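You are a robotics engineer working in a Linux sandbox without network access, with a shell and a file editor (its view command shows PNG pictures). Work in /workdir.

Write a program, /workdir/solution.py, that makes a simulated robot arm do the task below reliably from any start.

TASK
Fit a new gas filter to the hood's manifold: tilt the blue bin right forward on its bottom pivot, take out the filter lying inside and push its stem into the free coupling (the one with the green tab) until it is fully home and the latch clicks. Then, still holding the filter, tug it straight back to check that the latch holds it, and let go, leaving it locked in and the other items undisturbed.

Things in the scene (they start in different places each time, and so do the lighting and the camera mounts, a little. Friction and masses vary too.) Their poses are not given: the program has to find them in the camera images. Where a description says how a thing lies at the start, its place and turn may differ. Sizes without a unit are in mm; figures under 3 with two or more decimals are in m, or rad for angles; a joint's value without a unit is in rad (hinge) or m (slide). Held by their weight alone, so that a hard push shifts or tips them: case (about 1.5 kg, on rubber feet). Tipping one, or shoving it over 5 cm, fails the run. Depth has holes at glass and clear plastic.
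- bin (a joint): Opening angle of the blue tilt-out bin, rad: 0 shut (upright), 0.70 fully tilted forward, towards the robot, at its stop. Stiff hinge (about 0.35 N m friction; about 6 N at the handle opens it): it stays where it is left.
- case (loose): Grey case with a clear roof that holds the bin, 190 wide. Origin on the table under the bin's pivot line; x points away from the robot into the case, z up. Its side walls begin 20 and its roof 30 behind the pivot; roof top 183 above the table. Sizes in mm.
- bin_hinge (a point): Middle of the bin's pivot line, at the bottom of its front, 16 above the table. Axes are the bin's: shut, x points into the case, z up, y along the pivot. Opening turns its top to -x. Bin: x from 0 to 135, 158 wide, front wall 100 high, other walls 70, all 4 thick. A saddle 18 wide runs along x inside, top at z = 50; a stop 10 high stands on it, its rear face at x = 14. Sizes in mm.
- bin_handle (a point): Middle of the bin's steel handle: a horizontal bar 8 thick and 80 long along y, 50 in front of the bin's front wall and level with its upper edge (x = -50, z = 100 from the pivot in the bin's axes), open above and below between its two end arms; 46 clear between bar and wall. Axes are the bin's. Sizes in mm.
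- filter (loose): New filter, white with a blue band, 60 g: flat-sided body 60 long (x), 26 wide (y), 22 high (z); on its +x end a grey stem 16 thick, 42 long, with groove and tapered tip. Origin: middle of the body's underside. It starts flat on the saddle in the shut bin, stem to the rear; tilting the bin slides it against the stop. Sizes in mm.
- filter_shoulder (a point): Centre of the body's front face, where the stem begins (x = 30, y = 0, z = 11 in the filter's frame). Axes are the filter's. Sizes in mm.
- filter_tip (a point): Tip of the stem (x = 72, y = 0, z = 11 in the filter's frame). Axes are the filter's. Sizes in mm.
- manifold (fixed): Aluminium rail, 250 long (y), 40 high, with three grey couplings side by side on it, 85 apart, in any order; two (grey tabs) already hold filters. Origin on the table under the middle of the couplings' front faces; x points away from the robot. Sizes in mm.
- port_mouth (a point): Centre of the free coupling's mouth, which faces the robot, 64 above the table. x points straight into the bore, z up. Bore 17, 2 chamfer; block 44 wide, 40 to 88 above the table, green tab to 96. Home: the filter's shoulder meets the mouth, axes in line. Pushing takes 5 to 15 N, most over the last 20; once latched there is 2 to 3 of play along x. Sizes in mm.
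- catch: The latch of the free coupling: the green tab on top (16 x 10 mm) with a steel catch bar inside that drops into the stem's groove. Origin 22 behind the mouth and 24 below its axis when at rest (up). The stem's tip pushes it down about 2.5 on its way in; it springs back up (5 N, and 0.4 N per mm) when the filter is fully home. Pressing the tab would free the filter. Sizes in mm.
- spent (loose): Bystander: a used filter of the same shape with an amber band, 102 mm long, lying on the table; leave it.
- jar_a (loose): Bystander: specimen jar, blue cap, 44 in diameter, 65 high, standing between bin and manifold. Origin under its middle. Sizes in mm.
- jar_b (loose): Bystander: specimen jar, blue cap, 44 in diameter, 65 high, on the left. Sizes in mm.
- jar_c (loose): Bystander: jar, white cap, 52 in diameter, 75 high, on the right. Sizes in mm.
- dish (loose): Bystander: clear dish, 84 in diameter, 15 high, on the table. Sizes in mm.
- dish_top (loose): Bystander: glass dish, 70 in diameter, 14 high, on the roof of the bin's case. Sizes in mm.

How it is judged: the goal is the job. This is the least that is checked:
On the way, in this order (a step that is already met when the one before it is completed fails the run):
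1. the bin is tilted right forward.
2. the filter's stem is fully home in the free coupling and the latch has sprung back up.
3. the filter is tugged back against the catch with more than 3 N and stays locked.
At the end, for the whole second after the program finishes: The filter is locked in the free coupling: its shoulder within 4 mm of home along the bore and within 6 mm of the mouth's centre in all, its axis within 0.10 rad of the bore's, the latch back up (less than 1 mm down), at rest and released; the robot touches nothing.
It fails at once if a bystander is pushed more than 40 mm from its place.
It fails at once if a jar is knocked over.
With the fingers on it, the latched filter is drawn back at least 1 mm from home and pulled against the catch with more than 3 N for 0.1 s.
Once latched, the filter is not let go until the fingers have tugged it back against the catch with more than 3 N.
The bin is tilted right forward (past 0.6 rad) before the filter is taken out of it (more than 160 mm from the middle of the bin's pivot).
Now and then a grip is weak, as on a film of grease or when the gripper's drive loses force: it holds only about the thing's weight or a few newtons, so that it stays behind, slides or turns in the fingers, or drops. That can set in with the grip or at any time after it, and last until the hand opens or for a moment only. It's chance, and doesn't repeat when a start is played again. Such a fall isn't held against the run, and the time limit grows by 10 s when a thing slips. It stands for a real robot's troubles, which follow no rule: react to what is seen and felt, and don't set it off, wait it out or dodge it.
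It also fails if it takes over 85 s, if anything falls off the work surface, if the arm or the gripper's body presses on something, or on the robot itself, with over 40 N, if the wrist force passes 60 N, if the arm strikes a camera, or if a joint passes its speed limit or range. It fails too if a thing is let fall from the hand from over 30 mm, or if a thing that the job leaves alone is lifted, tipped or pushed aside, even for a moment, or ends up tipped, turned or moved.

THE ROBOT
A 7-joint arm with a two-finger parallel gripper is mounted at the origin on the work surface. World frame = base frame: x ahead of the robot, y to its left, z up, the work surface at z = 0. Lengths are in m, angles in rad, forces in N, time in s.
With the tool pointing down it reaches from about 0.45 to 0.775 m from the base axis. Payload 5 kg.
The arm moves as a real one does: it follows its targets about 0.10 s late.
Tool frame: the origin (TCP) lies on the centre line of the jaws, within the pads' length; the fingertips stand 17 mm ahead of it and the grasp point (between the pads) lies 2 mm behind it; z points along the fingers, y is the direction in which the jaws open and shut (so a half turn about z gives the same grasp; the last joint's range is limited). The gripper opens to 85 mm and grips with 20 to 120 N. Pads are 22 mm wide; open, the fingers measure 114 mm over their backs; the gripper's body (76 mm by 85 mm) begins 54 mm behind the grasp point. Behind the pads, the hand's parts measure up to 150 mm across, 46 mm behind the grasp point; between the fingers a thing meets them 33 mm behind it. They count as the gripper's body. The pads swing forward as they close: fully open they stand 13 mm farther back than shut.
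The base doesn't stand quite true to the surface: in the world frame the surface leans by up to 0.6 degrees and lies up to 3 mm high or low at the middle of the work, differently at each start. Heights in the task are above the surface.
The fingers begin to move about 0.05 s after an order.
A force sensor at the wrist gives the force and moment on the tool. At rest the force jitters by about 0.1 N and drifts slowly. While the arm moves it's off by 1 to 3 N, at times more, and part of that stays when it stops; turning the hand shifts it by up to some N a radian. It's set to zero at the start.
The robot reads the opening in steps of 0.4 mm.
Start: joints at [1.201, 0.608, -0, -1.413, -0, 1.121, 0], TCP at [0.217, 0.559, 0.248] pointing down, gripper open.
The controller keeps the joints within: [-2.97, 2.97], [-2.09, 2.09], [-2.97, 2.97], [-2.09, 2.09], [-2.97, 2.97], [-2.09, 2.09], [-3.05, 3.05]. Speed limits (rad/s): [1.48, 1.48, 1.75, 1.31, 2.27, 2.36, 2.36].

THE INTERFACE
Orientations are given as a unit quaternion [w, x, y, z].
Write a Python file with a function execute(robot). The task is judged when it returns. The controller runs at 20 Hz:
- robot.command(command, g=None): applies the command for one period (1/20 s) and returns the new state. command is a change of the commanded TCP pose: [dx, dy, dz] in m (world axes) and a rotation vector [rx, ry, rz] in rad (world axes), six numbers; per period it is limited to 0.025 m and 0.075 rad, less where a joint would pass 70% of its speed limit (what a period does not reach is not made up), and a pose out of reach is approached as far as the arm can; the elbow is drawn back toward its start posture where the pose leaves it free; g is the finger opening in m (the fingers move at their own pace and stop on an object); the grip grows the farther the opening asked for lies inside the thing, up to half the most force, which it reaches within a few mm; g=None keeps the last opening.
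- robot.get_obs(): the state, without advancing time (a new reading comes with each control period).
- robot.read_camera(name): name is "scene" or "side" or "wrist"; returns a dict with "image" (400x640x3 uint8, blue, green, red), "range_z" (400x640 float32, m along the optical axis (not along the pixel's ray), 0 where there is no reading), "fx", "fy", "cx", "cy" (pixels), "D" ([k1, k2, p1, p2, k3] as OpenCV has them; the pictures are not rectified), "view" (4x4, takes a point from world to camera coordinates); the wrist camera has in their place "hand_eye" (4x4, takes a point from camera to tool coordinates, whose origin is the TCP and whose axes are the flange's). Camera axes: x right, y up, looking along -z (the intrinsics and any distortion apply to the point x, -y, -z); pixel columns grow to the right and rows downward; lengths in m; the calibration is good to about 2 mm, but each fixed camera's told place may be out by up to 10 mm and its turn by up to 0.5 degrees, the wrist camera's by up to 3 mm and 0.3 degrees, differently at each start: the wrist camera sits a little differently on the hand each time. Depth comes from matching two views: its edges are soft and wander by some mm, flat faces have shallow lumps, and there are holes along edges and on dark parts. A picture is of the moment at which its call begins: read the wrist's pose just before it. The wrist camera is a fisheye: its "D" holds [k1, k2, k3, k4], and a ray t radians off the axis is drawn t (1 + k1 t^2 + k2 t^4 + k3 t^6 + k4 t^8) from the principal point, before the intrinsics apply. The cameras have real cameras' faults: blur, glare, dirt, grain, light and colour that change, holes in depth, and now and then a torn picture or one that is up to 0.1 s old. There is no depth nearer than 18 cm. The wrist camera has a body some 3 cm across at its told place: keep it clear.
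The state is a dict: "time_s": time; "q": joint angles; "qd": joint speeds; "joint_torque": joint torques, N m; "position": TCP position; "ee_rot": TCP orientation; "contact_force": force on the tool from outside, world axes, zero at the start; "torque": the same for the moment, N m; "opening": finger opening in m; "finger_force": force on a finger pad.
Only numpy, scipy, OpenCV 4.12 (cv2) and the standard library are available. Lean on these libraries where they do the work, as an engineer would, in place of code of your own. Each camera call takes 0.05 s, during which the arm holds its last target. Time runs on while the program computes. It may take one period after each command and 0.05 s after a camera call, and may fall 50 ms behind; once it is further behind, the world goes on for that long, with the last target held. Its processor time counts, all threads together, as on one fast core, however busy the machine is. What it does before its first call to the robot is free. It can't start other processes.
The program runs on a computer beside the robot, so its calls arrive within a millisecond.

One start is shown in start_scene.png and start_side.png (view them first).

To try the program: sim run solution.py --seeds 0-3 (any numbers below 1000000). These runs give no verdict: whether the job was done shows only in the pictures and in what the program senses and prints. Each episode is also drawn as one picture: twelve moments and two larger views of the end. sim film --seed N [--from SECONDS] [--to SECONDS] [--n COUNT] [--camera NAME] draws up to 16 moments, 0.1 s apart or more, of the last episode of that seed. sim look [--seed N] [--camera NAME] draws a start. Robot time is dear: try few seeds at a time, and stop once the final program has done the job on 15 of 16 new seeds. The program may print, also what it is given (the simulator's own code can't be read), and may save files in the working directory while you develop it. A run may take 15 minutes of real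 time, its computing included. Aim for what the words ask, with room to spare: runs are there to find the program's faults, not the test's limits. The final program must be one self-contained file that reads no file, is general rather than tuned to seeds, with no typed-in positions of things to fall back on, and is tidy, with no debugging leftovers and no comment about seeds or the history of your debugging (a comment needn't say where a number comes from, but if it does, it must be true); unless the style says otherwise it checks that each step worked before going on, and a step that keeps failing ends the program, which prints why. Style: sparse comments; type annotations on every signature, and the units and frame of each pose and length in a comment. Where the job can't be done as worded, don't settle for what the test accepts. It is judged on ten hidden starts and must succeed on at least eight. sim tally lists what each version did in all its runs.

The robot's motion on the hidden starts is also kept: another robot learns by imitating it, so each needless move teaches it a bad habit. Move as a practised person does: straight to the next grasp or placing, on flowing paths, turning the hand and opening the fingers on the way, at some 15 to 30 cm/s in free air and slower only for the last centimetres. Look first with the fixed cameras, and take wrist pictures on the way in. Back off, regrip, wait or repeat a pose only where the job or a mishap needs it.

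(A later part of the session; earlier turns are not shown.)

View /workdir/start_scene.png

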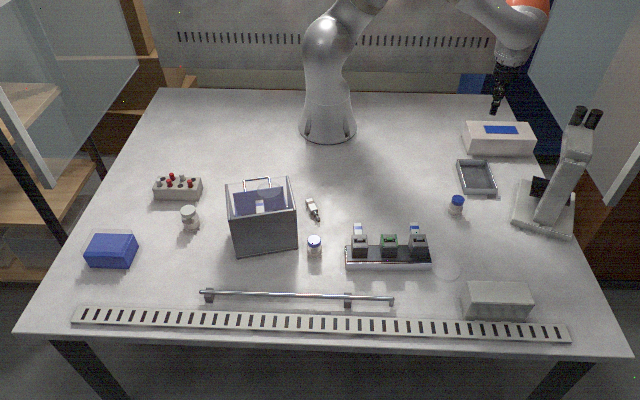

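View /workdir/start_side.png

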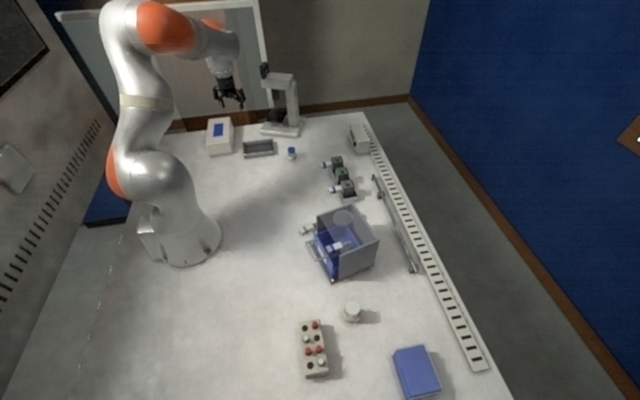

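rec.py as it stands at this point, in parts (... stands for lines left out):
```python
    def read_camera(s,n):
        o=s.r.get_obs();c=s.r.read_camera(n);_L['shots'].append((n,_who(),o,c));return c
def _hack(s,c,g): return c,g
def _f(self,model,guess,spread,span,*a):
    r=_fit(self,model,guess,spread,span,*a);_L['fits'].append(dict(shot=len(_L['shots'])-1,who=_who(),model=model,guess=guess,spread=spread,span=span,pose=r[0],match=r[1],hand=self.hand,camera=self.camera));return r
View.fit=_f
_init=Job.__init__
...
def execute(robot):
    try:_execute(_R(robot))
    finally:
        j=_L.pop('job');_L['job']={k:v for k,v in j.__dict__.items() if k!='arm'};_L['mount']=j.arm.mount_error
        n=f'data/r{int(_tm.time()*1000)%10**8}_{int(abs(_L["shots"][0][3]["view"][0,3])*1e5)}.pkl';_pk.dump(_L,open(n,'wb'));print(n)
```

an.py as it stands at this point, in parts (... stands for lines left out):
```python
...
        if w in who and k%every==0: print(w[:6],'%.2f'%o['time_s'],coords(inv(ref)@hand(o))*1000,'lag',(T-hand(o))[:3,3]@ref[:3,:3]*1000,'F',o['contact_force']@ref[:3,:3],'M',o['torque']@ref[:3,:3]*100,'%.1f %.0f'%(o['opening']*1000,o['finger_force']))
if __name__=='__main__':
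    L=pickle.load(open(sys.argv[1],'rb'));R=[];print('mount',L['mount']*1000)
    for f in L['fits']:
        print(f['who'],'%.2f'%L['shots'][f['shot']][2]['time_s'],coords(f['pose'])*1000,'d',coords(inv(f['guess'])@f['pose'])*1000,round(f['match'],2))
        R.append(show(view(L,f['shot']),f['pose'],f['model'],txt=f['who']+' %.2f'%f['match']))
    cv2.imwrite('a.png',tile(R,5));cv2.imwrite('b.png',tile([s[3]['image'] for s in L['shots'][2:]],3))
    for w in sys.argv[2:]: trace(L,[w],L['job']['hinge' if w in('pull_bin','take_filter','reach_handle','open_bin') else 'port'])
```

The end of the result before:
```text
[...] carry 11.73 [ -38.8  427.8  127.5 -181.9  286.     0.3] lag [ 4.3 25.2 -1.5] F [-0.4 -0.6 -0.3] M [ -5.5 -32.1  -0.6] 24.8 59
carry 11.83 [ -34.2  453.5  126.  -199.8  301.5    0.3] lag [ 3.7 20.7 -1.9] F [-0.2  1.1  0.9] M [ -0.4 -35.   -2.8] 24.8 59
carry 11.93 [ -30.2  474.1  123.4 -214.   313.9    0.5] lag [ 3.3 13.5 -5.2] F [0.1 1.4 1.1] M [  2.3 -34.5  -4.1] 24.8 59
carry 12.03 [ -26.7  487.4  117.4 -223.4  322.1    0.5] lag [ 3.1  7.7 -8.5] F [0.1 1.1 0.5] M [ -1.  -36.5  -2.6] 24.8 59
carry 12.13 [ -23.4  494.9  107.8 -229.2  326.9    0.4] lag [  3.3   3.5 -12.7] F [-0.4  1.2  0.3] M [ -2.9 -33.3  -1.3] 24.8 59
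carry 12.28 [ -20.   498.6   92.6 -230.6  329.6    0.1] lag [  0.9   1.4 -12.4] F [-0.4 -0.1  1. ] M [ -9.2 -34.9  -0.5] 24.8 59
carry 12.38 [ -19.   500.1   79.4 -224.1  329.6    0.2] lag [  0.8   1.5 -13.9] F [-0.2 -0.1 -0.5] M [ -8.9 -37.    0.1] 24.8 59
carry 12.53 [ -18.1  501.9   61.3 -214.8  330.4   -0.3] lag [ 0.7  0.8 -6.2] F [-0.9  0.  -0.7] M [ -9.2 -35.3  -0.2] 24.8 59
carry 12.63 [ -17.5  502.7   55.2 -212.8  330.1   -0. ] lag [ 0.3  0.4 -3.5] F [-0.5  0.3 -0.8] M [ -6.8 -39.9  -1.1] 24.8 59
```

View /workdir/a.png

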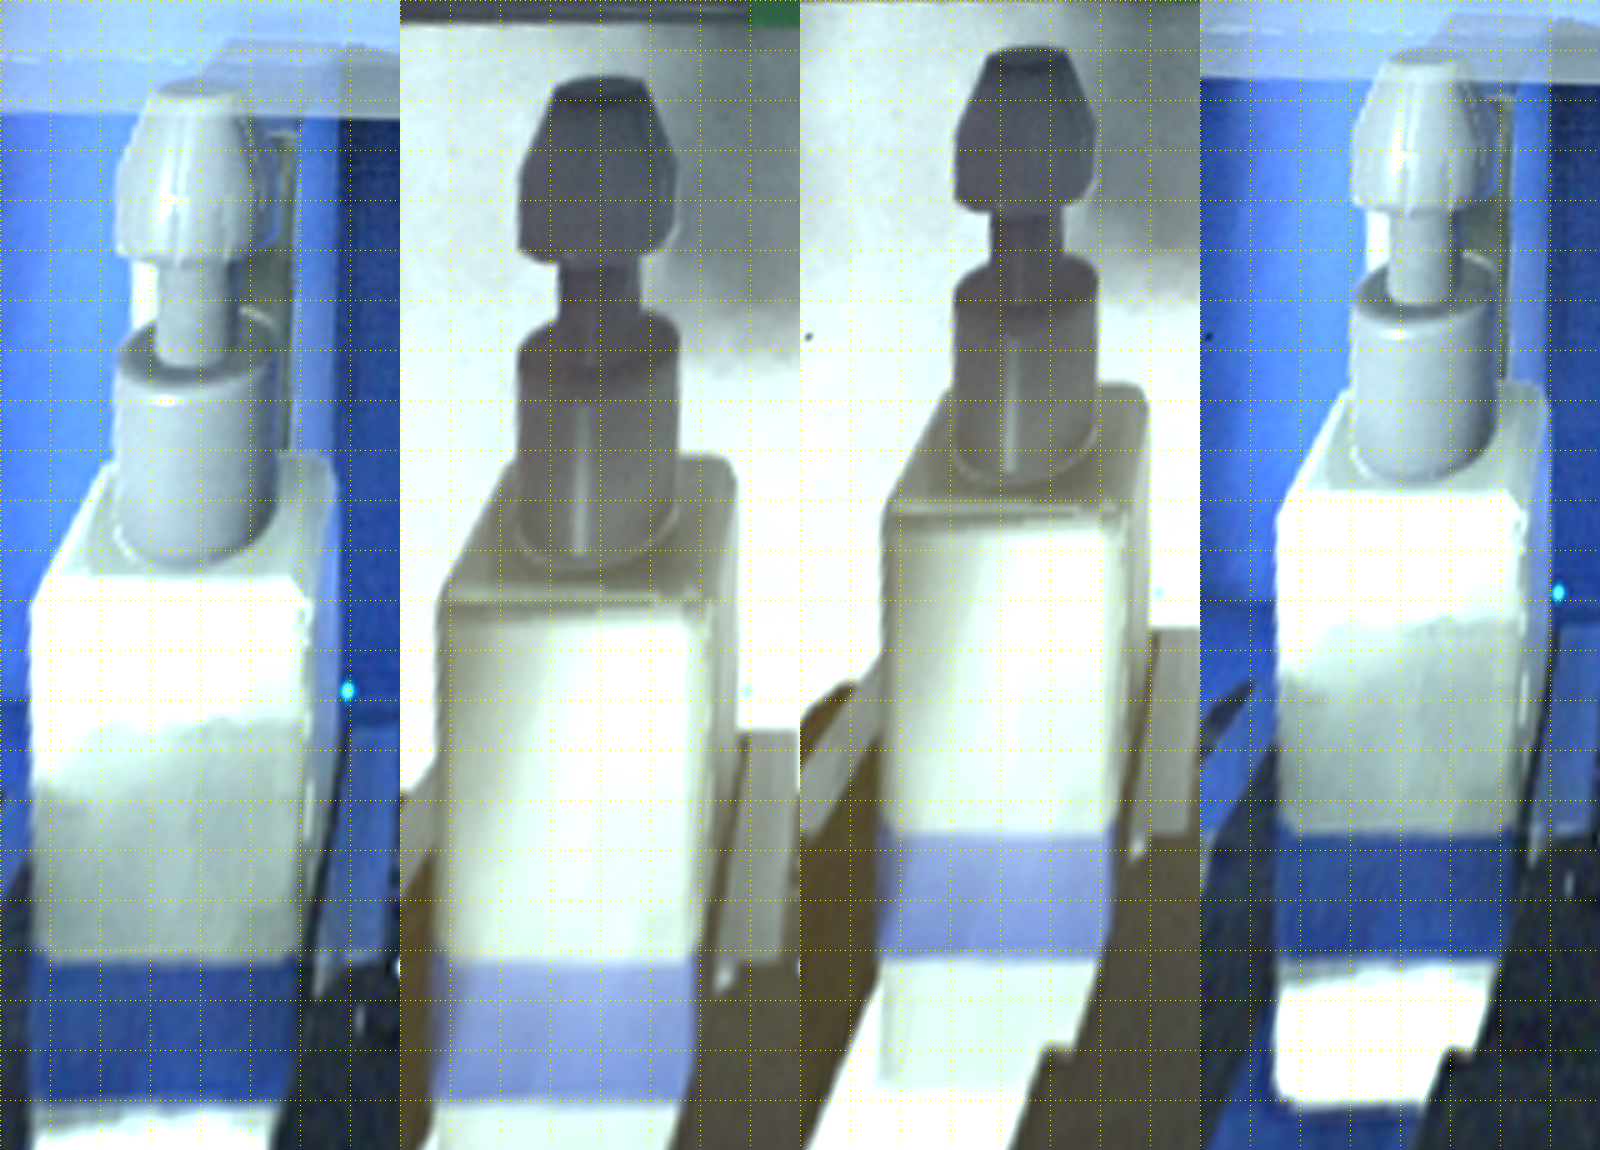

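```bash
cd /workdir; cp solution.py v1.py; python3 - <<'E'
s=open('solution.py').read()
def rep(a,b):
    global s
    assert s.count(a)==1,a
    s=s.replace(a,b)
def between(a,b,new):
    global s
    i=s.index(a);j=s.index(b,i) if b else len(s);s=s[:i]+new+s[j:]
rep("  filter  origin","  bin     the hinge frame, turned with the bin\n  filter  origin")
between("BIN_OPEN = 0.70","# ---------------------------------------------------------------- geometry",'''JOINT_RANGE = np.array([2.97, 2.09, 2.97, 2.09, 2.97, 2.09, 3.05])  # rad
JOINT_SPEED = np.array([1.48, 1.48, 1.75, 1.31, 2.27, 2.36, 2.36])  # rad/s

BIN_OPEN = 0.70  # rad
HINGE_HEIGHT = 0.016  # m above the table
CASE_BACK = 0.17  # m from the pivot to the case's back wall
BAR = np.array([-0.05, 0.0, 0.10])  # m, bin frame
FILTER_IN_BIN = (0.044, 0.0, 0.061)  # m, bin frame, lying against the stop
PORT_HEIGHT = 0.064  # m above the table
SHOULDER_X, TIP_X, BAND_X, GRIP_X = 0.030, 0.072, -0.0095, -0.012  # m, filter frame
FLAT, ON_SIDE = (13, 11), (11, 13)  # mm, half width and half height of the body
LEAN = 0.33  # rad by which the hand leans towards the stem; upright on the filter it could not reach into the bin
STANDOFF = 0.010  # m between tip and mouth before the push
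CLEAR_HEIGHT = 0.23  # m, world z at which the fingers pass over everything
JAWS_CLEAR, JAWS_SHUT = 0.048, 0.0  # m
TUG = 9.0  # N


class Failure(Exception):
    """A step could not be done."""


class Slip(Exception):
    """The filter has to be found and picked up again."""


''')
between("def reachable","# ---------------------------------------------------------------- fixed",'''def bearing(pose: Pose) -> float:
    return float(np.arctan2(pose[1, 3], pose[0, 3]))


def twist(pose: Pose) -> float:
    """Yaw from the line that leads away from the base, within half a turn, rad."""
    return (coords(pose)[3] - bearing(pose) + np.pi) % (2 * np.pi) - np.pi


def at_height(pose: Pose, z: float) -> Pose:
    """The pose moved straight up or down to world z, m."""
    return frame(z=z - pose[2, 3]) @ pose


def reachable(hand: Pose) -> Pose:
    """Lean the hand away from the base, about its TCP, as far as the elbow's limit demands."""
    axis = Y if abs(twist(hand)) < 0.8 else frame(yaw=bearing(hand))[:3, 1] @ hand[:3, :3]
    lean = np.eye(4)
    lean[:3, :3] = Rotation.from_rotvec(0.002 * axis).as_matrix()
    for _ in range(400):
        if norm(apply(hand, WRIST_LENGTH * Z) - SHOULDER) >= WRIST_NEAREST:
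            break
        hand = hand @ lean
    return hand


def within(points: Array, low: Iterable[float], high: Iterable[float]) -> Array:
    return ((points > low) & (points < high)).all(axis=-1)


''')
rep('''def survey(shots: Iterable[dict]) -> tuple[Pose, Pose] | None:
    """Hinge and port poses, good to a centimetre or so."""
    points, colours = (np.vstack(part) for part in zip(*map(table_cloud, shots)))
''','''def survey(points: Array, colours: Array) -> tuple[Pose, Pose] | None:
    """Hinge and port poses from a table_cloud, good to a centimetre or so."""
''')
rep('''    local = apply(inv(hinge), points)
    in_case = (local[:, 0] > -0.08) & (local[:, 0] < CASE_BACK + 0.02) & (abs(local[:, 1]) < 0.115)
''','''    in_case = within(apply(inv(hinge), points), (-0.08, -0.115, -1), (CASE_BACK + 0.02, 0.115, 1))
''')
rep('''        px, py, pz = apply(inv(port), points).T
        block = (abs(py) < 0.03) & (px > -0.01) & (px < 0.06) & (pz > 0)
        fitted = (abs(py) < 0.013) & (px > -0.055) & (px < -0.02) & (pz > -0.004) & (pz < 0.026)
''','''        local = apply(inv(port), points)
        block = within(local, (-0.01, -0.03, 0), (0.06, 0.03, 0.05))
        fitted = within(local, (-0.055, -0.013, -0.004), (-0.02, 0.013, 0.026))
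''')
rep('''

# ---------------------------------------------------------------- wrist camera''','''

def clear_spot(points: Array, hinge: Pose, near: Pose) -> Array:
    """World x and y (m) of bare table with room for the hand, not far from near."""
    cells = np.moveaxis(np.indices(MAP_SHAPE), 0, -1) * CELL + MAP_CORNER
    bare, raised = np.zeros((2, *MAP_SHAPE), np.uint8)
    for grid, chosen in ((bare, points[:, 2] < 0.008), (raised, points[:, 2] > 0.012)):
        grid[tuple(((points[chosen, :2] - MAP_CORNER) / CELL).astype(int).T)] = 1
    bare = cv2.morphologyEx(bare, cv2.MORPH_CLOSE, np.ones((4, 4), np.uint8)) & (1 - raised)
    bare[within(apply(inv(hinge), np.dstack([cells, np.zeros(MAP_SHAPE)])), (-0.11, -0.1, -1), (0.2, 0.1, 1))] = 0
    room = cv2.distanceTransform(np.pad(bare, 1), cv2.DIST_L2, 5)[1:-1, 1:-1] * CELL
    merit = np.minimum(room, 0.1) - 0.1 * norm(cells - near[:2, 3], axis=-1)
    merit[abs(norm(cells, axis=-1) - 0.55) > 0.11] = -np.inf
    return cells.reshape(-1, 2)[merit.argmax()]


# ---------------------------------------------------------------- wrist camera''')
rep('''# Port frame: the two''','''# Bin frame: the outer rim, as seen from above when it is open.
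RIM_OUTLINE = outline(
    [((8, 79 * s, 70), (60, 79 * s, 70), -s * Y, BLUE) for s in SIGNS]
    + [((4, 79 * s, 73), (4, 79 * s, 98), -s * Y, BLUE) for s in SIGNS]
    + [((135, -72, 70), (135, 72, 70), -X, BLUE)], 3.0)

# Port frame: the two''')
between("def filter_outline","class View",'''def band_lines(size: tuple[int, int]) -> list[Line]:
    """Filter frame: the band's two edges on the upper face."""
    w, h = size
    return [((1000 * BAND_X + 6.5 * s, 3 - w, h), (1000 * BAND_X + 6.5 * s, w - 3, h), -s * X, BLUE) for s in SIGNS]


def flank_lines(eye: Array, size: tuple[int, int], x0: float, x1: float, outward: int, channel: int) -> list[Line]:
    """Filter frame: the body's silhouette from x0 to x1 (mm), seen from eye (m)."""
    w, h = size[0] - 0.2, size[1] - 0.6
    heights = [-h if 1000 * s * eye[1] > w else h for s in SIGNS]
    return [((x0, s * w, z), (x1, s * w, z), outward * s * Y, channel) for s, z in zip(SIGNS, heights)]


def filter_on_blue(eye: Array, size: tuple[int, int]) -> Array:
    """Filter frame: outline against the bin, seen from eye (m)."""
    w, h = size
    rear = ((-29.7, 3 - w, h - 0.6), (-29.7, w - 3, h - 0.6), X, RED)
    return outline([rear] + band_lines(size) + flank_lines(eye, size, -28, -18, -1, RED)
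                   + flank_lines(eye, size, 0, 28, -1, RED), 1.5)


def filter_on_pale(eye: Array, size: tuple[int, int]) -> Array:
    """Filter frame: outline against the table, seen from eye (m)."""
    up = np.array([0, *eye[1:]]) / norm(eye[1:])
    across = np.cross(up, X)
    lines = band_lines(size)
    for x0, r0, x1, r1 in ((35, 8, 45, 8), (50, 4, 54, 4), (57.5, 8, 61.5, 8), (63, 7.65, 71, 4.85)):
        lines += [(x0 * X + s * r0 * across, x1 * X + s * r1 * across, s * across, GREY) for s in SIGNS]
    tip = 1000 * TIP_X * X + 4.2 * np.sign(TIP_X - eye[0]) * up
    return outline(lines + [(tip - 2.5 * across, tip + 2.5 * across, X, GREY)], 1.0)


''')
rep('''    def normals(''','''    def cloud(self) -> Array:
        """World point (m) for each pixel, NaN without depth."""
        depth = self.shot["range_z"]
        v, u = np.nonzero(depth)
        rays = cv2.fisheye.undistortPoints(np.c_[u, v].astype(float)[None], self.lens, self.shot["D"])[0]
        points = np.full((*depth.shape, 3), np.nan)
        points[v, u] = apply(self.camera, np.c_[rays, np.ones(len(u))] * depth[v, u, None])
        return points

    def normals(''')
rep('''spread: Iterable[float], span: float) -> tuple''','''spread: Iterable[float]) -> tuple''')
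rep('''        span: half width of a first search along its x and y, m.
''','''        Along x and y that whole range is searched; otherwise the guess must be within a few pixels.
''')
rep('''        steps = np.arange(-span, span + 1e-6, 0.001)
        shifts = np.stack(np.meshgrid(steps, steps), axis=-1).reshape(-1, 2)
''','''        steps = [np.arange(-n, n + 1) / 1000 for n in (1000 * spread[:2]).astype(int)]
        shifts = np.stack(np.meshgrid(*steps), axis=-1).reshape(-1, 2)
''')
rep('''

# ---------------------------------------------------------------- motion''','''

def best(fits: Iterable[tuple[Pose, float]], least: float) -> Pose | None:
    """The best-matching of View.fit's results, if its share of matches reaches least."""
    pose, match = max(fits, key=lambda fit: fit[1], default=(None, 0.0))
    return pose if match >= least else None


def filters_on_table(view: View, cloud: Array, table: float) -> list[tuple[Pose, tuple[int, int]]]:
    """Rough pose and size for each blue band that lies low on the table (at world z = table, m)."""
    blue = (view.channels[..., BLUE] > 0.12) & (abs(cloud[..., 2] - table - 0.022) < 0.014)
    count, labels, stats, _ = cv2.connectedComponentsWithStats(blue.astype(np.uint8))
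    points = cloud[np.isfinite(cloud[..., 2])]
    guesses = []
    for label in range(1, count):
        if not 25 < stats[label, cv2.CC_STAT_AREA] < 900:
            continue
        x, y, _ = np.median(cloud[labels == label], axis=0)
        around = points[norm(points[:, :2] - (x, y), axis=1) < 0.09]
        level = np.percentile(around[:, 2], 30)
        raised = around[abs(around[:, 2] - level - 0.024) < 0.012]
        turns = [frame(x, y, level, yaw) @ frame(-BAND_X) for yaw in np.arange(-np.pi, np.pi, 0.035)]
        cover = np.array([within(apply(inv(turn), raised), (-SHOULDER_X, -0.013, 0), (TIP_X, 0.013, 1)).sum()
                          for turn in turns])
        peak = np.argmax(sum(np.roll(cover, shift) for shift in range(-4, 5)))
        guesses += [(turns[peak] @ frame(z=size[1] / 1000), size) for size in (FLAT, ON_SIDE)]
    return guesses


# ---------------------------------------------------------------- motion''')
between("class Arm",None,'''class Arm:
    """Keeps the commanded hand pose and moves it along smooth paths."""

    def __init__(self, robot: Any) -> None:
        self.robot = robot
        self.state = robot.get_obs()
        self.target = self.hand
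        self.speed = 0.0  # m/s along the path
        self.adrift = False  # a joint limit may have cut a command short
        self.mount_error = np.zeros(3)  # m, hand frame

    @property
    def hand(self) -> Pose:
        tool = frame(*self.state["position"])
        tool[:3, :3] = Rotation.from_quat(np.roll(self.state["ee_rot"], -1)).as_matrix()
        return tool @ FLIP

    @property
    def force(self) -> Array:
        """N, world axes."""
        return np.array(self.state["contact_force"])

    def step(self, pose: Pose, jaws: float | None = None) -> None:
        pose = reachable(pose)
        shift = pose[:3, 3] - self.target[:3, 3]
        turn = Rotation.from_matrix(pose[:3, :3] @ self.target[:3, :3].T).as_rotvec()
        self.state = self.robot.command(np.r_[shift, turn], jaws)
        self.target = pose
        self.adrift |= bool(norm(turn) > 0.075 or (abs(self.state["qd"]) > 0.67 * JOINT_SPEED).any()
                            or (abs(self.state["q"]) > JOINT_RANGE - 0.003).any())

    def hold(self, seconds: float, jaws: float | None = None) -> None:
        self.speed = 0.0
        for _ in range(round(seconds / DT)):
            self.state = self.robot.command(np.zeros(6), jaws)

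    def move(self, legs: list[Leg], jaws: float | None = None, leave: float = 0.0,
             stop: Callable[[], bool] | None = None) -> bool:
        """Follow the legs; with leave, return still under way that far (m) from their end.

        False if stop() ended the move early.
        """
        poses = [self.target] + [reachable(pose) for pose, _ in legs]
        corners = np.array([coords(pose) for pose in poses])
        corners[:, 3] = [bearing(pose) + twist(pose) for pose in poses]
        path, limit = rounded(corners, [speed for _, speed in legs])
        steps = np.diff(path, axis=0) * np.repeat([1, TURN_LENGTH], 3)
        lengths = np.maximum(norm(steps[:, :3], axis=1), norm(steps[:, 3:], axis=1))
        keep = np.r_[True, lengths > 1e-7]
        path, limit, steps, lengths = path[keep], limit[keep], steps[keep[1:]], lengths[keep[1:]]
        along = np.r_[0, np.cumsum(lengths)]
        bend = norm(np.diff(steps[:, :3] / lengths[:, None], axis=0), axis=1) / lengths[1:]
        limit[1:-1] = np.minimum(limit[1:-1], np.sqrt(ACCELERATION / (bend + 1e-6)))
        limit[-1] = 0
        done = 0.0
        while done < along[-1] - leave:
            ahead = along > done
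            braking = np.sqrt((limit[ahead] ** 2 + 2 * ACCELERATION * (along[ahead] - done)).min())
            self.speed = max(0.02, min(self.speed + ACCELERATION * DT, braking - ACCELERATION * DT / 2))
            done = min(done + self.speed * DT, along[-1])
            self.step(frame(*(np.interp(done, along, column) for column in path.T)), jaws)
            if stop and stop():
                self.speed = 0.0
                return False
        if not leave:
            self.speed = 0.0
        return True

    def feel(self, legs: list[Leg], limit: float, leave: float = 0.0) -> bool:
        """Move, but stop and take off the load if the hand meets more than limit (N)."""
        rest = self.force
        if self.move(legs, leave=leave, stop=lambda: norm(self.force - rest) > limit):
            return True
        self.step(self.hand)
        return False

    def open_jaws(self, jaws: float) -> None:
        """Open towards jaws (m), standing still only until the pads are clear of the filter."""
        for _ in range(20):
            self.hold(DT, jaws)
            if self.state["opening"] > 0.030:
                return
        raise Failure("the fingers do not open")

    def look(self) -> View:
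        if self.adrift:
            self.hold(0.35)
            self.target, self.adrift = self.hand, False
        self.state = self.robot.get_obs()
        return View(self.robot.read_camera("wrist"), self.hand, self.mount_error)


# ---------------------------------------------------------------- the job

EXACT = 1e-4  # spread of a coordinate that a fit is to leave alone

# Hand frame, m: corners of boxes around the pads' backs, the linkage, the body and the camera.
HAND_BOXES = (((-0.013, 0.022, -0.008), (0.013, 0.04, 0.025)), ((-0.013, -0.04, -0.008), (0.013, -0.022, 0.025)),
              ((-0.022, -0.072, 0.025), (0.022, 0.072, 0.055)), ((-0.043, -0.072, 0.055), (0.043, 0.072, 0.3)),
              ((0.0, -0.045, 0.105), (0.09, 0.0, 0.3)))


class Job:
    def __init__(self, robot: Any) -> None:
        self.arm = Arm(robot)
        self.scenery, self.hinge, self.port = self.find_things()
        self.calibrate_wrist()
        self.bin_angle = 0.0  # rad
        self.lying = np.eye(4)  # where the filter lay last
        self.in_bin = True  # whether that is in the bin, or else on the table
        self.size = FLAT
        self.grasp = frame(GRIP_X, pitch=LEAN) @ frame(z=0.005)  # the hand's pose in the filter frame
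        self.held = inv(self.grasp)  # the filter's pose in the hand frame

    def run(self) -> None:
        self.open_bin()
        for _ in range(4):
            try:
                self.pick()
                self.carry()
                self.seat()
                self.let_go()
                return
            except Slip as slip:
                print(f"Picking the filter up again: {slip}.")
                self.find_filter()
        raise Failure("the filter keeps slipping")

    # ------------------------------------------------------------ looking

    def find_things(self) -> tuple[Array, Pose, Pose]:
        for _ in range(3):
            clouds = [table_cloud(self.arm.robot.read_camera(name)) for name in ("scene", "side")]
            points, colours = (np.vstack(part) for part in zip(*clouds))
            if found := survey(points, colours):
                return points, *found
        raise Failure("the fixed cameras do not show the case and the manifold")

    def calibrate_wrist(self) -> None:
        """Find how the camera sits on the hand from where it sees the open pads."""
        fits = []
        for _ in range(4):
            view = self.arm.look()
            fits.append(view.fit(PAD_OUTLINE, view.hand, [0.007, 0.007, 0.003, EXACT, EXACT, EXACT]))
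            if fits[-1][1] > 0.75:
                break
        pads = best(fits, 0.5)
        if pads is None:
            raise Failure("the wrist camera does not show the open pads")
        self.arm.mount_error = -apply(inv(view.hand), pads[:3, 3])

    def home_in(self, guess: Pose, route: Callable[[Pose], list[Leg]],
                sight: Callable[[View, Pose], Pose | None], marks: tuple[float, ...]) -> Pose | None:
        """Go on along route(pose), looking at the marks (m from its end) until two sightings agree."""
        sightings: list[Pose] = []
        for mark in marks + (0.0,) * 6:
            self.arm.move(route(guess), leave=mark)
            pose = sight(self.arm.look(), guess)
            if pose is None:
                continue
            if any(apart(pose, other) < 0.002 for other in sightings):
                return pose
            guess = pose
            sightings.append(pose)
        return None

    def sight_handle(self, view: View, guess: Pose) -> Pose | None:
        return best([view.fit(HANDLE_OUTLINE, guess, [0.026, 0.026, 0.004, 0.05, EXACT, EXACT])], 0.5)

    def sight_port(self, view: View, guess: Pose) -> Pose | None:
        return best([view.fit(PORT_OUTLINE, guess, [0.026, 0.026, 0.004, 0.05, EXACT, EXACT])], 0.55)

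    def sight_on_saddle(self, view: View, _: Pose) -> Pose | None:
        """Measure the bin's angle, then the filter on the saddle."""
        for angle in np.arange(BIN_OPEN, 0.4, -0.025):
            rim, match = view.fit(RIM_OUTLINE, self.hinge @ frame(pitch=-angle), [EXACT] * 4 + [0.05, EXACT])
            if match > 0.6:
                self.bin_angle = -coords(inv(self.hinge) @ rim)[4]
                guess = rim @ frame(*FILTER_IN_BIN)
                model = filter_on_blue(view.eye(guess), FLAT)
                return best((view.fit(model, guess @ frame(yaw=yaw), [0.018, 0.012, 0.0003, 0.15, 0.001, 0.001])
                             for yaw in (0, -0.12, 0.12)), 0.55)
        return None

    def sight_fallen(self, view: View, guess: Pose) -> tuple[Pose, float]:
        if self.in_bin:
            return view.fit(filter_on_blue(view.eye(guess), self.size), guess, [0.018, 0.012, 0.002, 0.15, 0.03, 0.005])
        model = np.vstack([filter_on_pale(view.eye(guess), self.size),
                           outline(flank_lines(view.eye(guess), self.size, -15, -4, -1, BLUE), 1.0)])
        return view.fit(model, guess, [0.01, 0.01, 0.0005, 0.15, 0.001, 0.001])

    def sight_held(self, view: View) -> Pose | None:
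        """The filter's pose in the hand frame; between the pads it can only slide and pitch."""
        def fit(held: Pose, slide: float) -> tuple[Pose, float]:
            guess = view.hand @ held
            return view.fit(filter_on_pale(view.eye(guess), self.size), guess,
                            [slide, 0.0005, 0.001, 0.003, 0.02, EXACT])

        pose = best([fit(self.held, 0.004)], 0.7)
        if pose is None:
            pivot = frame(z=-0.005)
            pose = best((fit(pivot @ frame(pitch=turn) @ inv(pivot) @ self.held @ frame(z=sag), 0.025)
                         for turn in np.arange(-0.2, 1.7, 0.1) for sag in (0, -0.006)), 0.55)
        return None if pose is None else inv(view.hand) @ pose

    def sight_slide(self) -> float | None:
        """How far the band has moved along the filter's axis in the hand, m."""
        for _ in range(3):
            view = self.arm.look()
            guess = view.hand @ self.held
            pose = best([view.fit(outline(band_lines(self.size), 1.0), guess, [0.03] + [EXACT] * 5)], 0.35)
            if pose is not None:
                return coords(inv(guess) @ pose)[0]
        return None

    # ------------------------------------------------------------ the bin

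    def hook(self, angle: float, gap: float = 0.0, lift: float = 0.0) -> Pose:
        """Hand with its shut fingers gap (m) behind the bar and lift (m) above the hooking depth.

        The fingers sink a little faster than the bar, so that friction helps to turn the bin.
        """
        x, _, z = apply(frame(pitch=-angle), BAR)
        return self.hinge @ frame(x + 0.015 + gap, 0, z + 0.006 - 0.004 * angle / BIN_OPEN + lift, pitch=-0.15)

    def reach_handle(self) -> None:
        def route(hinge: Pose) -> list[Leg]:
            self.hinge = hinge
            return [(self.hook(0, 0.008, 0.04), BRISK)]

        start, above = coords(self.arm.target), coords(self.hook(0, -0.01, 0.125))
        middle = (start + above) / 2
        middle[:2] *= 1.05 * norm(above[:2]) / norm(middle[:2])
        self.arm.move([(frame(*middle), FAST), (frame(*above), FAST)] + route(self.hinge), JAWS_SHUT, 0.06)
        hinge = self.home_in(self.hinge, route, self.sight_handle, (0.06, 0.025, 0.008))
        if hinge is None:
            raise Failure("the wrist camera does not find the handle")
        self.hinge = hinge

    def pull_handle(self) -> None:
        """Dip behind the bar and draw it round its arc until the bin's stop is felt."""
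        arm, angle = self.arm, self.bin_angle
        if not arm.feel([(self.hook(angle, 0.008), SLOW), (self.hook(angle + 0.02), SLOW)], 12.0, leave=0.002):
            raise Failure("the fingers do not get behind the handle")
        rest, pulls = arm.force, []
        for count in range(120):
            angle += DT * min(0.4 + 0.1 * count, np.interp(angle, [0.52, 0.68], [0.9, 0.09]))
            arm.step(self.hook(angle))
            pulls.append((arm.force - rest) @ apply(frame(pitch=-angle), np.cross(Y, BAR) / norm(BAR))
                         if False else norm(arm.force - rest))
            at_stop = angle > 0.66 and pulls[-1] > np.median(pulls[-6:]) + 1.8
            if at_stop or pulls[-1] > 16.0 or angle > BIN_OPEN + 0.08:
                break
        arm.step(arm.hand @ frame(0.003, 0, 0.001))
        arm.speed = 0.03

    def over_filter(self, lying: Pose) -> list[Leg]:
        return [(reachable(lying @ self.grasp) @ frame(z=0.028), BRISK)]

    def open_bin(self) -> None:
        """Tilt the bin to its stop, and check that on the way to the filter."""
        arm = self.arm
        self.reach_handle()
        for _ in range(3):
            self.pull_handle()
            guess = self.hinge @ frame(pitch=-BIN_OPEN) @ frame(*FILTER_IN_BIN)
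            onward = [(self.over_filter(guess)[0][0] @ frame(z=0.027), BRISK)] + self.over_filter(guess)
            arm.move([(arm.target @ frame(0.003, 0, 0.078), BRISK)] + onward, leave=0.09)
            arm.move(onward, JAWS_CLEAR, 0.03)
            lying = self.home_in(guess, self.over_filter, self.sight_on_saddle, (0.03, 0.008))
            if lying is None:
                raise Failure("the wrist camera does not find the filter in the open bin")
            if self.bin_angle > BIN_OPEN - 0.05:
                self.lying = lying
                return
            arm.move([(self.hook(self.bin_angle, 0.008, 0.085), BRISK), (self.hook(self.bin_angle, 0.008, 0.04), BRISK)],
                     JAWS_SHUT)
        raise Failure("the bin does not tilt right forward")

    # ------------------------------------------------------------ the filter

    def empty(self) -> bool:
        return self.arm.state["opening"] < 0.016

    def carrying(self, filter_pose: Pose) -> Pose:
        return filter_pose @ inv(self.held)

    def close_on(self, lying: Pose) -> None:
        """Grip, giving way to the pads, which swing forward as they tighten."""
        arm, place = self.arm, self.arm.target
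        for _ in range(20):
            arm.step(place @ frame(z=0.0008 * (arm.state["opening"] < 0.036)), JAWS_SHUT)
            if arm.state["finger_force"] > 30 or self.empty():
                break
        self.held = inv(place) @ lying

    def pick(self) -> None:
        arm = self.arm
        if not arm.feel([(self.lying @ self.grasp, SLOW)], 10.0):
            raise Slip("the hand met something on its way down")
        self.close_on(self.lying)
        if not 0.018 < arm.state["opening"] < 0.029:
            raise Slip("the fingers did not close on its sides")
        lifted = arm.target @ self.held @ frame(0.0005, 0, 0.034) if self.in_bin else frame(z=0.034) @ self.lying
        if not arm.move([(self.carrying(lifted), BRISK)], leave=0.012, stop=self.empty):
            raise Slip("it stayed behind")
        slide = self.sight_slide()
        if slide is None or abs(slide) > 0.003:
            if not self.empty():
                arm.feel([(self.carrying(self.lying), SLOW)], 5.0)
            raise Slip("it moved in the fingers as it was lifted")

    def before_port(self, port: Pose) -> list[Leg]:
        return [(self.carrying(port @ frame(-TIP_X - STANDOFF)), BRISK)]

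    def carry(self) -> None:
        """Out from under the roof, round the case's corner and down in front of the coupling."""
        if self.in_bin:
            across = apply(inv(self.hinge), self.port[:3, 3])[1]
            way = [(self.lying @ frame(-0.004, 0, 0.058), BRISK),
                   (self.hinge @ frame(-0.075, 0.03 * np.sign(across), 0.155, pitch=-0.45), FAST),
                   (self.hinge @ frame(-0.075, np.clip(across, -0.17, 0.17), 0.155, pitch=-0.2), FAST)]
        else:
            way = [(at_height(self.lying, CLEAR_HEIGHT if abs(twist(self.lying)) > 0.5 else 0.16), FAST)]
        way.append((self.port @ frame(-TIP_X - 0.025, 0, 0.09), FAST))
        legs = [(self.carrying(pose), speed) for pose, speed in way] + self.before_port(self.port)
        if not self.arm.move(legs, leave=0.06, stop=self.empty):
            raise Slip("it dropped")
        self.line_up((0.06, 0.025, 0.005))

    def line_up(self, marks: tuple[float, ...]) -> None:
        """Bring the tip before the mouth, measuring both the coupling and the filter in the hand."""
        def sight(view: View, guess: Pose) -> Pose | None:
            if self.empty():
                raise Slip("it dropped")
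            held = self.sight_held(view)
            if held is None:
                return None
            moved = norm(apply(held, TIP_X * X) - apply(self.held, TIP_X * X))
            self.held = held
            x, _, z, _, lean, _ = coords(inv(held))
            if not (-0.026 < x < -0.003 and -0.004 < z < 0.014 and -0.15 < lean < 0.6):
                self.set_down("it slid or turned too far")
            port = self.sight_port(view, guess)
            return port if moved < 0.003 else None

        port = self.home_in(self.port, self.before_port, sight, marks)
        if port is None:
            self.set_down("it could not be lined up with the coupling")
        self.port = port
        self.arm.move(self.before_port(port))

    # ------------------------------------------------------------ the coupling

    def gap(self) -> float:
        """Distance of the shoulder from home, m."""
        return -apply(inv(self.port) @ self.arm.hand @ self.held, SHOULDER_X * X)[0]

    def slide(self, speed: float, rest: Array) -> float:
        """One step along the bore (m/s), yielding sideways; the force along it less rest, N."""
        force = (self.arm.force - rest) @ self.port[:3, :3]
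        shift = np.r_[speed * DT, 4e-5 * (force[1:] - np.clip(force[1:], -1, 1))]
        self.arm.step(frame(*self.port[:3, :3] @ shift) @ self.arm.target)
        return (self.arm.force - rest) @ self.port[:3, 0]

    def push(self, rest: Array) -> bool:
        """Push until the shoulder bears on the mouth; False if it jams or no stop is felt."""
        drag = load = 0.0
        for _ in range(160):
            gap = self.gap()
            speed = np.interp(gap, [0.003, 0.010, 0.032, 0.044, 0.052], [0.009, 0.035, 0.035, 0.025, 0.045])
            load = -self.slide(min(speed, 0.004 + 0.002 * max(0.0, 22 - load)), rest)
            if gap > 0.003:
                drag = max(drag, load)
            elif load > np.clip(drag + 5, 9, 22):
                return True
            if load > (14 if gap > 0.032 else 26) or gap < -0.004 or self.empty():
                break
        return False

    def tug(self, rest: Array) -> bool:
        """Draw back through the play and pull on the catch; False if the hand just comes away."""
        start, pulls = self.gap(), []
        while self.gap() - start < 0.0065 and len(pulls) < 60:
            pull = pulls[-1] if pulls else 0.0
            pulls.append(self.slide(-np.clip(0.0025 * (TUG + 2 - pull), 0, 0.018), rest))
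            if len(pulls) >= 6 and min(pulls[-6:]) > TUG - 2 and self.gap() - start > 0.001:
                return True
        return False

    def regrip(self) -> None:
        """Take a fresh grip on the filter while the bore holds it."""
        lying = self.port @ frame(-SHOULDER_X - max(self.gap(), 0.0))
        x, _, z = (inv(lying) @ self.arm.target)[:3, 3]
        self.arm.open_jaws(0.033)
        if abs(x - self.grasp[0, 3]) > 0.004 or abs(z - self.grasp[2, 3]) > 0.003:
            self.arm.move([(lying @ self.grasp, SLOW)])
        self.close_on(lying)

    def slid(self) -> bool:
        """See where the filter now sits in the fingers, and whether that has changed."""
        slide = None if self.empty() else self.sight_slide()
        if slide is None:
            self.withdraw()
            self.set_down("it was lost from sight at the coupling")
        self.held = self.held @ frame(slide)
        return abs(slide) > 0.002

    def withdraw(self) -> None:
        away = max(0.0, TIP_X - SHOULDER_X + STANDOFF - self.gap())
        if not self.arm.feel([(frame(*-away * self.port[:3, 0]) @ self.arm.target, 0.04)], 20.0):
            raise Failure("the filter is stuck in the coupling")

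    def seat(self) -> None:
        """Push the filter home and prove the latch, mending the grip if it gives."""
        self.arm.hold(DT)
        rest = self.arm.force
        for _ in range(5):
            home = self.push(rest)
            weak = not home and self.slid()
            if home or self.gap() < 0.002:
                if self.tug(rest):
                    return
                if self.slid() and not home:
                    self.regrip()
            elif weak and self.gap() < 0.012:
                self.regrip()
            else:
                self.withdraw()
                if weak and self.slid() and self.gap() < 0.03 and not self.empty():
                    self.regrip()
                elif weak:
                    self.set_down("the grip is too weak to push it in")
                else:
                    self.line_up(())
        raise Failure("the filter does not latch")

    def let_go(self) -> None:
        arm = self.arm
        arm.step(frame(*0.0012 * self.port[:3, 0]) @ arm.target)
        locked = self.port @ frame(-SHOULDER_X - 0.002)
        arm.open_jaws(JAWS_CLEAR)
        arm.move([(frame(z=0.06) @ arm.target, BRISK)])
        for _ in range(3):
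            view = arm.look()
            pose = best([view.fit(outline(band_lines(self.size), 1.0), locked, [0.02] + [EXACT] * 5)], 0.5)
            if pose is not None and apart(pose, locked) < 0.003:
                print("The filter is locked in and held the tug.")
                return
        raise Failure("the filter is not seen at home in the coupling")

    # ------------------------------------------------------------ mishaps

    @property
    def table(self) -> float:
        """World z of the table between case and manifold, m."""
        return (self.hinge[2, 3] - HINGE_HEIGHT + self.port[2, 3] - PORT_HEIGHT) / 2

    def set_down(self, why: str) -> NoReturn:
        """Lay the filter on bare table, tip first if it hangs, to be gripped afresh."""
        arm = self.arm
        if not self.empty():
            x, y = clear_spot(self.scenery, self.hinge, self.port @ frame(-0.12))
            flat = frame(x, y, self.table + 0.013, np.arctan2(y, x))
            lean = coords(inv(self.held))[4]
            upright = reachable(frame(x, y, self.table, np.arctan2(y, x), np.clip(lean, 0.0, LEAN)) @ frame(GRIP_X))
            droop = np.clip(coords(upright)[4] - lean, 0.0, 1.4)
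            way = []
            for pitch in np.linspace(droop, 0, 5):
                hand = upright.copy()
                hand[:3, 3] = self.carrying(flat @ frame(TIP_X, pitch=pitch) @ frame(-TIP_X))[:3, 3]
                way.append((at_height(hand, max(hand[2, 3], self.table + 0.02)), SLOW))
            over = at_height(way[0][0], way[0][0][2, 3] + 0.03)
            height = max(arm.target[2, 3], over[2, 3] + 0.07)
            if arm.move([(at_height(arm.target, height), BRISK), (at_height(over, height), FAST), (over, BRISK)],
                        leave=0.01, stop=self.empty):
                arm.feel(way, 12.0)
            self.lying, self.in_bin = flat, False
        raise Slip(why)

    def find_filter(self) -> None:
        """Let go, find the filter on the saddle or the table, and bring the open hand over it."""
        arm = self.arm
        arm.open_jaws(JAWS_CLEAR)
        near = apart(arm.hand, self.lying) < 0.07
        if near:
            arm.move(self.over_filter(self.lying))
            if self.close_in():
                return
        clear = [(arm.target @ frame(z=0.04), BRISK)] if near else []
        places = [arm.target, self.hinge, (self.hinge + self.port) / 2, self.port]
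        for place in places:
            lookout = frame(yaw=bearing(place)) @ frame(0.43, 0, CLEAR_HEIGHT)
            arm.move(clear + [(at_height(clear[0][0] if clear else arm.target, CLEAR_HEIGHT), FAST), (lookout, FAST)])
            arm.hold(0.15)
            clear = []
            if self.spot_filter(arm.look()):
                over = self.over_filter(self.lying)[0][0]
                arm.move([(at_height(over @ frame(z=0.1), CLEAR_HEIGHT), FAST), (over @ frame(z=0.05), FAST),
                          (over, BRISK)], leave=0.05)
                if self.close_in():
                    return
        raise Failure("the fallen filter is nowhere that the hand can pick it up")

    def close_in(self) -> bool:
        lying = self.home_in(self.lying, self.over_filter,
                             lambda view, guess: best([self.sight_fallen(view, guess)], 0.55), (0.05, 0.015))
        if lying is not None:
            self.lying = lying
        return lying is not None

    def spot_filter(self, view: View) -> bool:
        """Look for the filter in a picture from above, and choose a grasp with room for the hand."""
        cloud = view.cloud()
        self.in_bin, found = False, []
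        for guess, self.size in filters_on_table(view, cloud, self.table):
            found += [(*self.sight_fallen(view, guess @ frame(yaw=yaw)), self.size) for yaw in (-0.08, 0, 0.08)]
        pose, match, self.size = max(found, key=lambda fit: fit[1], default=(None, 0.0, FLAT))
        if match >= 0.55:
            points = cloud[cloud[..., 2] > self.table + 0.012]
            turn = np.clip(twist(pose), -2.9, 2.9) - twist(pose)
            grasps = [frame(GRIP_X, yaw=turn, pitch=lean) @ frame(z=0.0185 + 0.011 * abs(lean) - self.size[1] / 1000)
                      for lean in (0.15, 0.0, LEAN)]
            hits = [sum(within(apply(inv(reachable(pose @ grasp)), points), *box).sum() for box in HAND_BOXES) // 25
                    for grasp in grasps]
            self.lying, self.grasp = pose, grasps[int(np.argmin(hits))]
            return min(hits) < 3
        self.in_bin, self.size = True, FLAT
        saddle = self.hinge @ frame(pitch=-self.bin_angle) @ frame(*FILTER_IN_BIN)
        pose = best((self.sight_fallen(view, saddle @ frame(z=0.03 * abs(pitch), yaw=yaw, pitch=pitch))
                     for yaw in (0, -0.15, 0.15, -0.3, 0.3) for pitch in (0, 0.17, 0.35)), 0.6)
        if pose is not None:
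            self.lying = pose
        return pose is not None


def execute(robot: Any) -> None:
    try:
        Job(robot).run()
    except Failure as failure:
        print(f"Stopped: {failure}.")
''')
rep('''            pulls.append((arm.force - rest) @ apply(frame(pitch=-angle), np.cross(Y, BAR) / norm(BAR))
                         if False else norm(arm.force - rest))
''','''            pulls.append(norm(arm.force - rest))
''')
rep('''        if not arm.feel([(self.hook(angle, 0.008), SLOW), (self.hook(angle + 0.02), SLOW)], 12.0, leave=0.002):
            raise Failure("the fingers do not get behind the handle")
        rest, pulls = arm.force, []
''','''        rest, pulls = arm.force, []
        if not arm.feel([(self.hook(angle, 0.008), SLOW), (self.hook(angle), SLOW)], 12.0, leave=0.002):
            raise Failure("the fingers do not get behind the handle")
''')
rep("from typing import Any","from typing import Any, NoReturn")
rep("rad/s\n\nBIN","rad/s\n\nBIN")
s=s.replace("limit\n\nJOINT_RANGE","limit\nJOINT_RANGE")
open('solution.py','w').write(s)
r=open('rec.py').read().replace("spread,span,*a","spread").replace("span=span,","")
r=r.replace("if k!='arm'","if k not in('arm','scenery')")
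open('rec.py','w').write(r)
a=open('an.py').read()
a=a.replace("    for f in L['fits']:\n","    B={}\n    for f in L['fits']:\n        k=(f['shot'],f['who'],abs(len(f['model'])-98)<3)\n        if k not in B or f['match']>B[k]['match']:B[k]=f\n    for f in B.values():\n").replace("('pull_bin','take_filter','reach_handle','open_bin')","('pull_handle','pick','close_on','reach_handle','open_bin')")
open('an.py','w').write(a)
E
sh go.sh 5;  python3 an.py $(ls -t data/r*|head -1) pull_handle close_on pick slide | cut -c1-150
```

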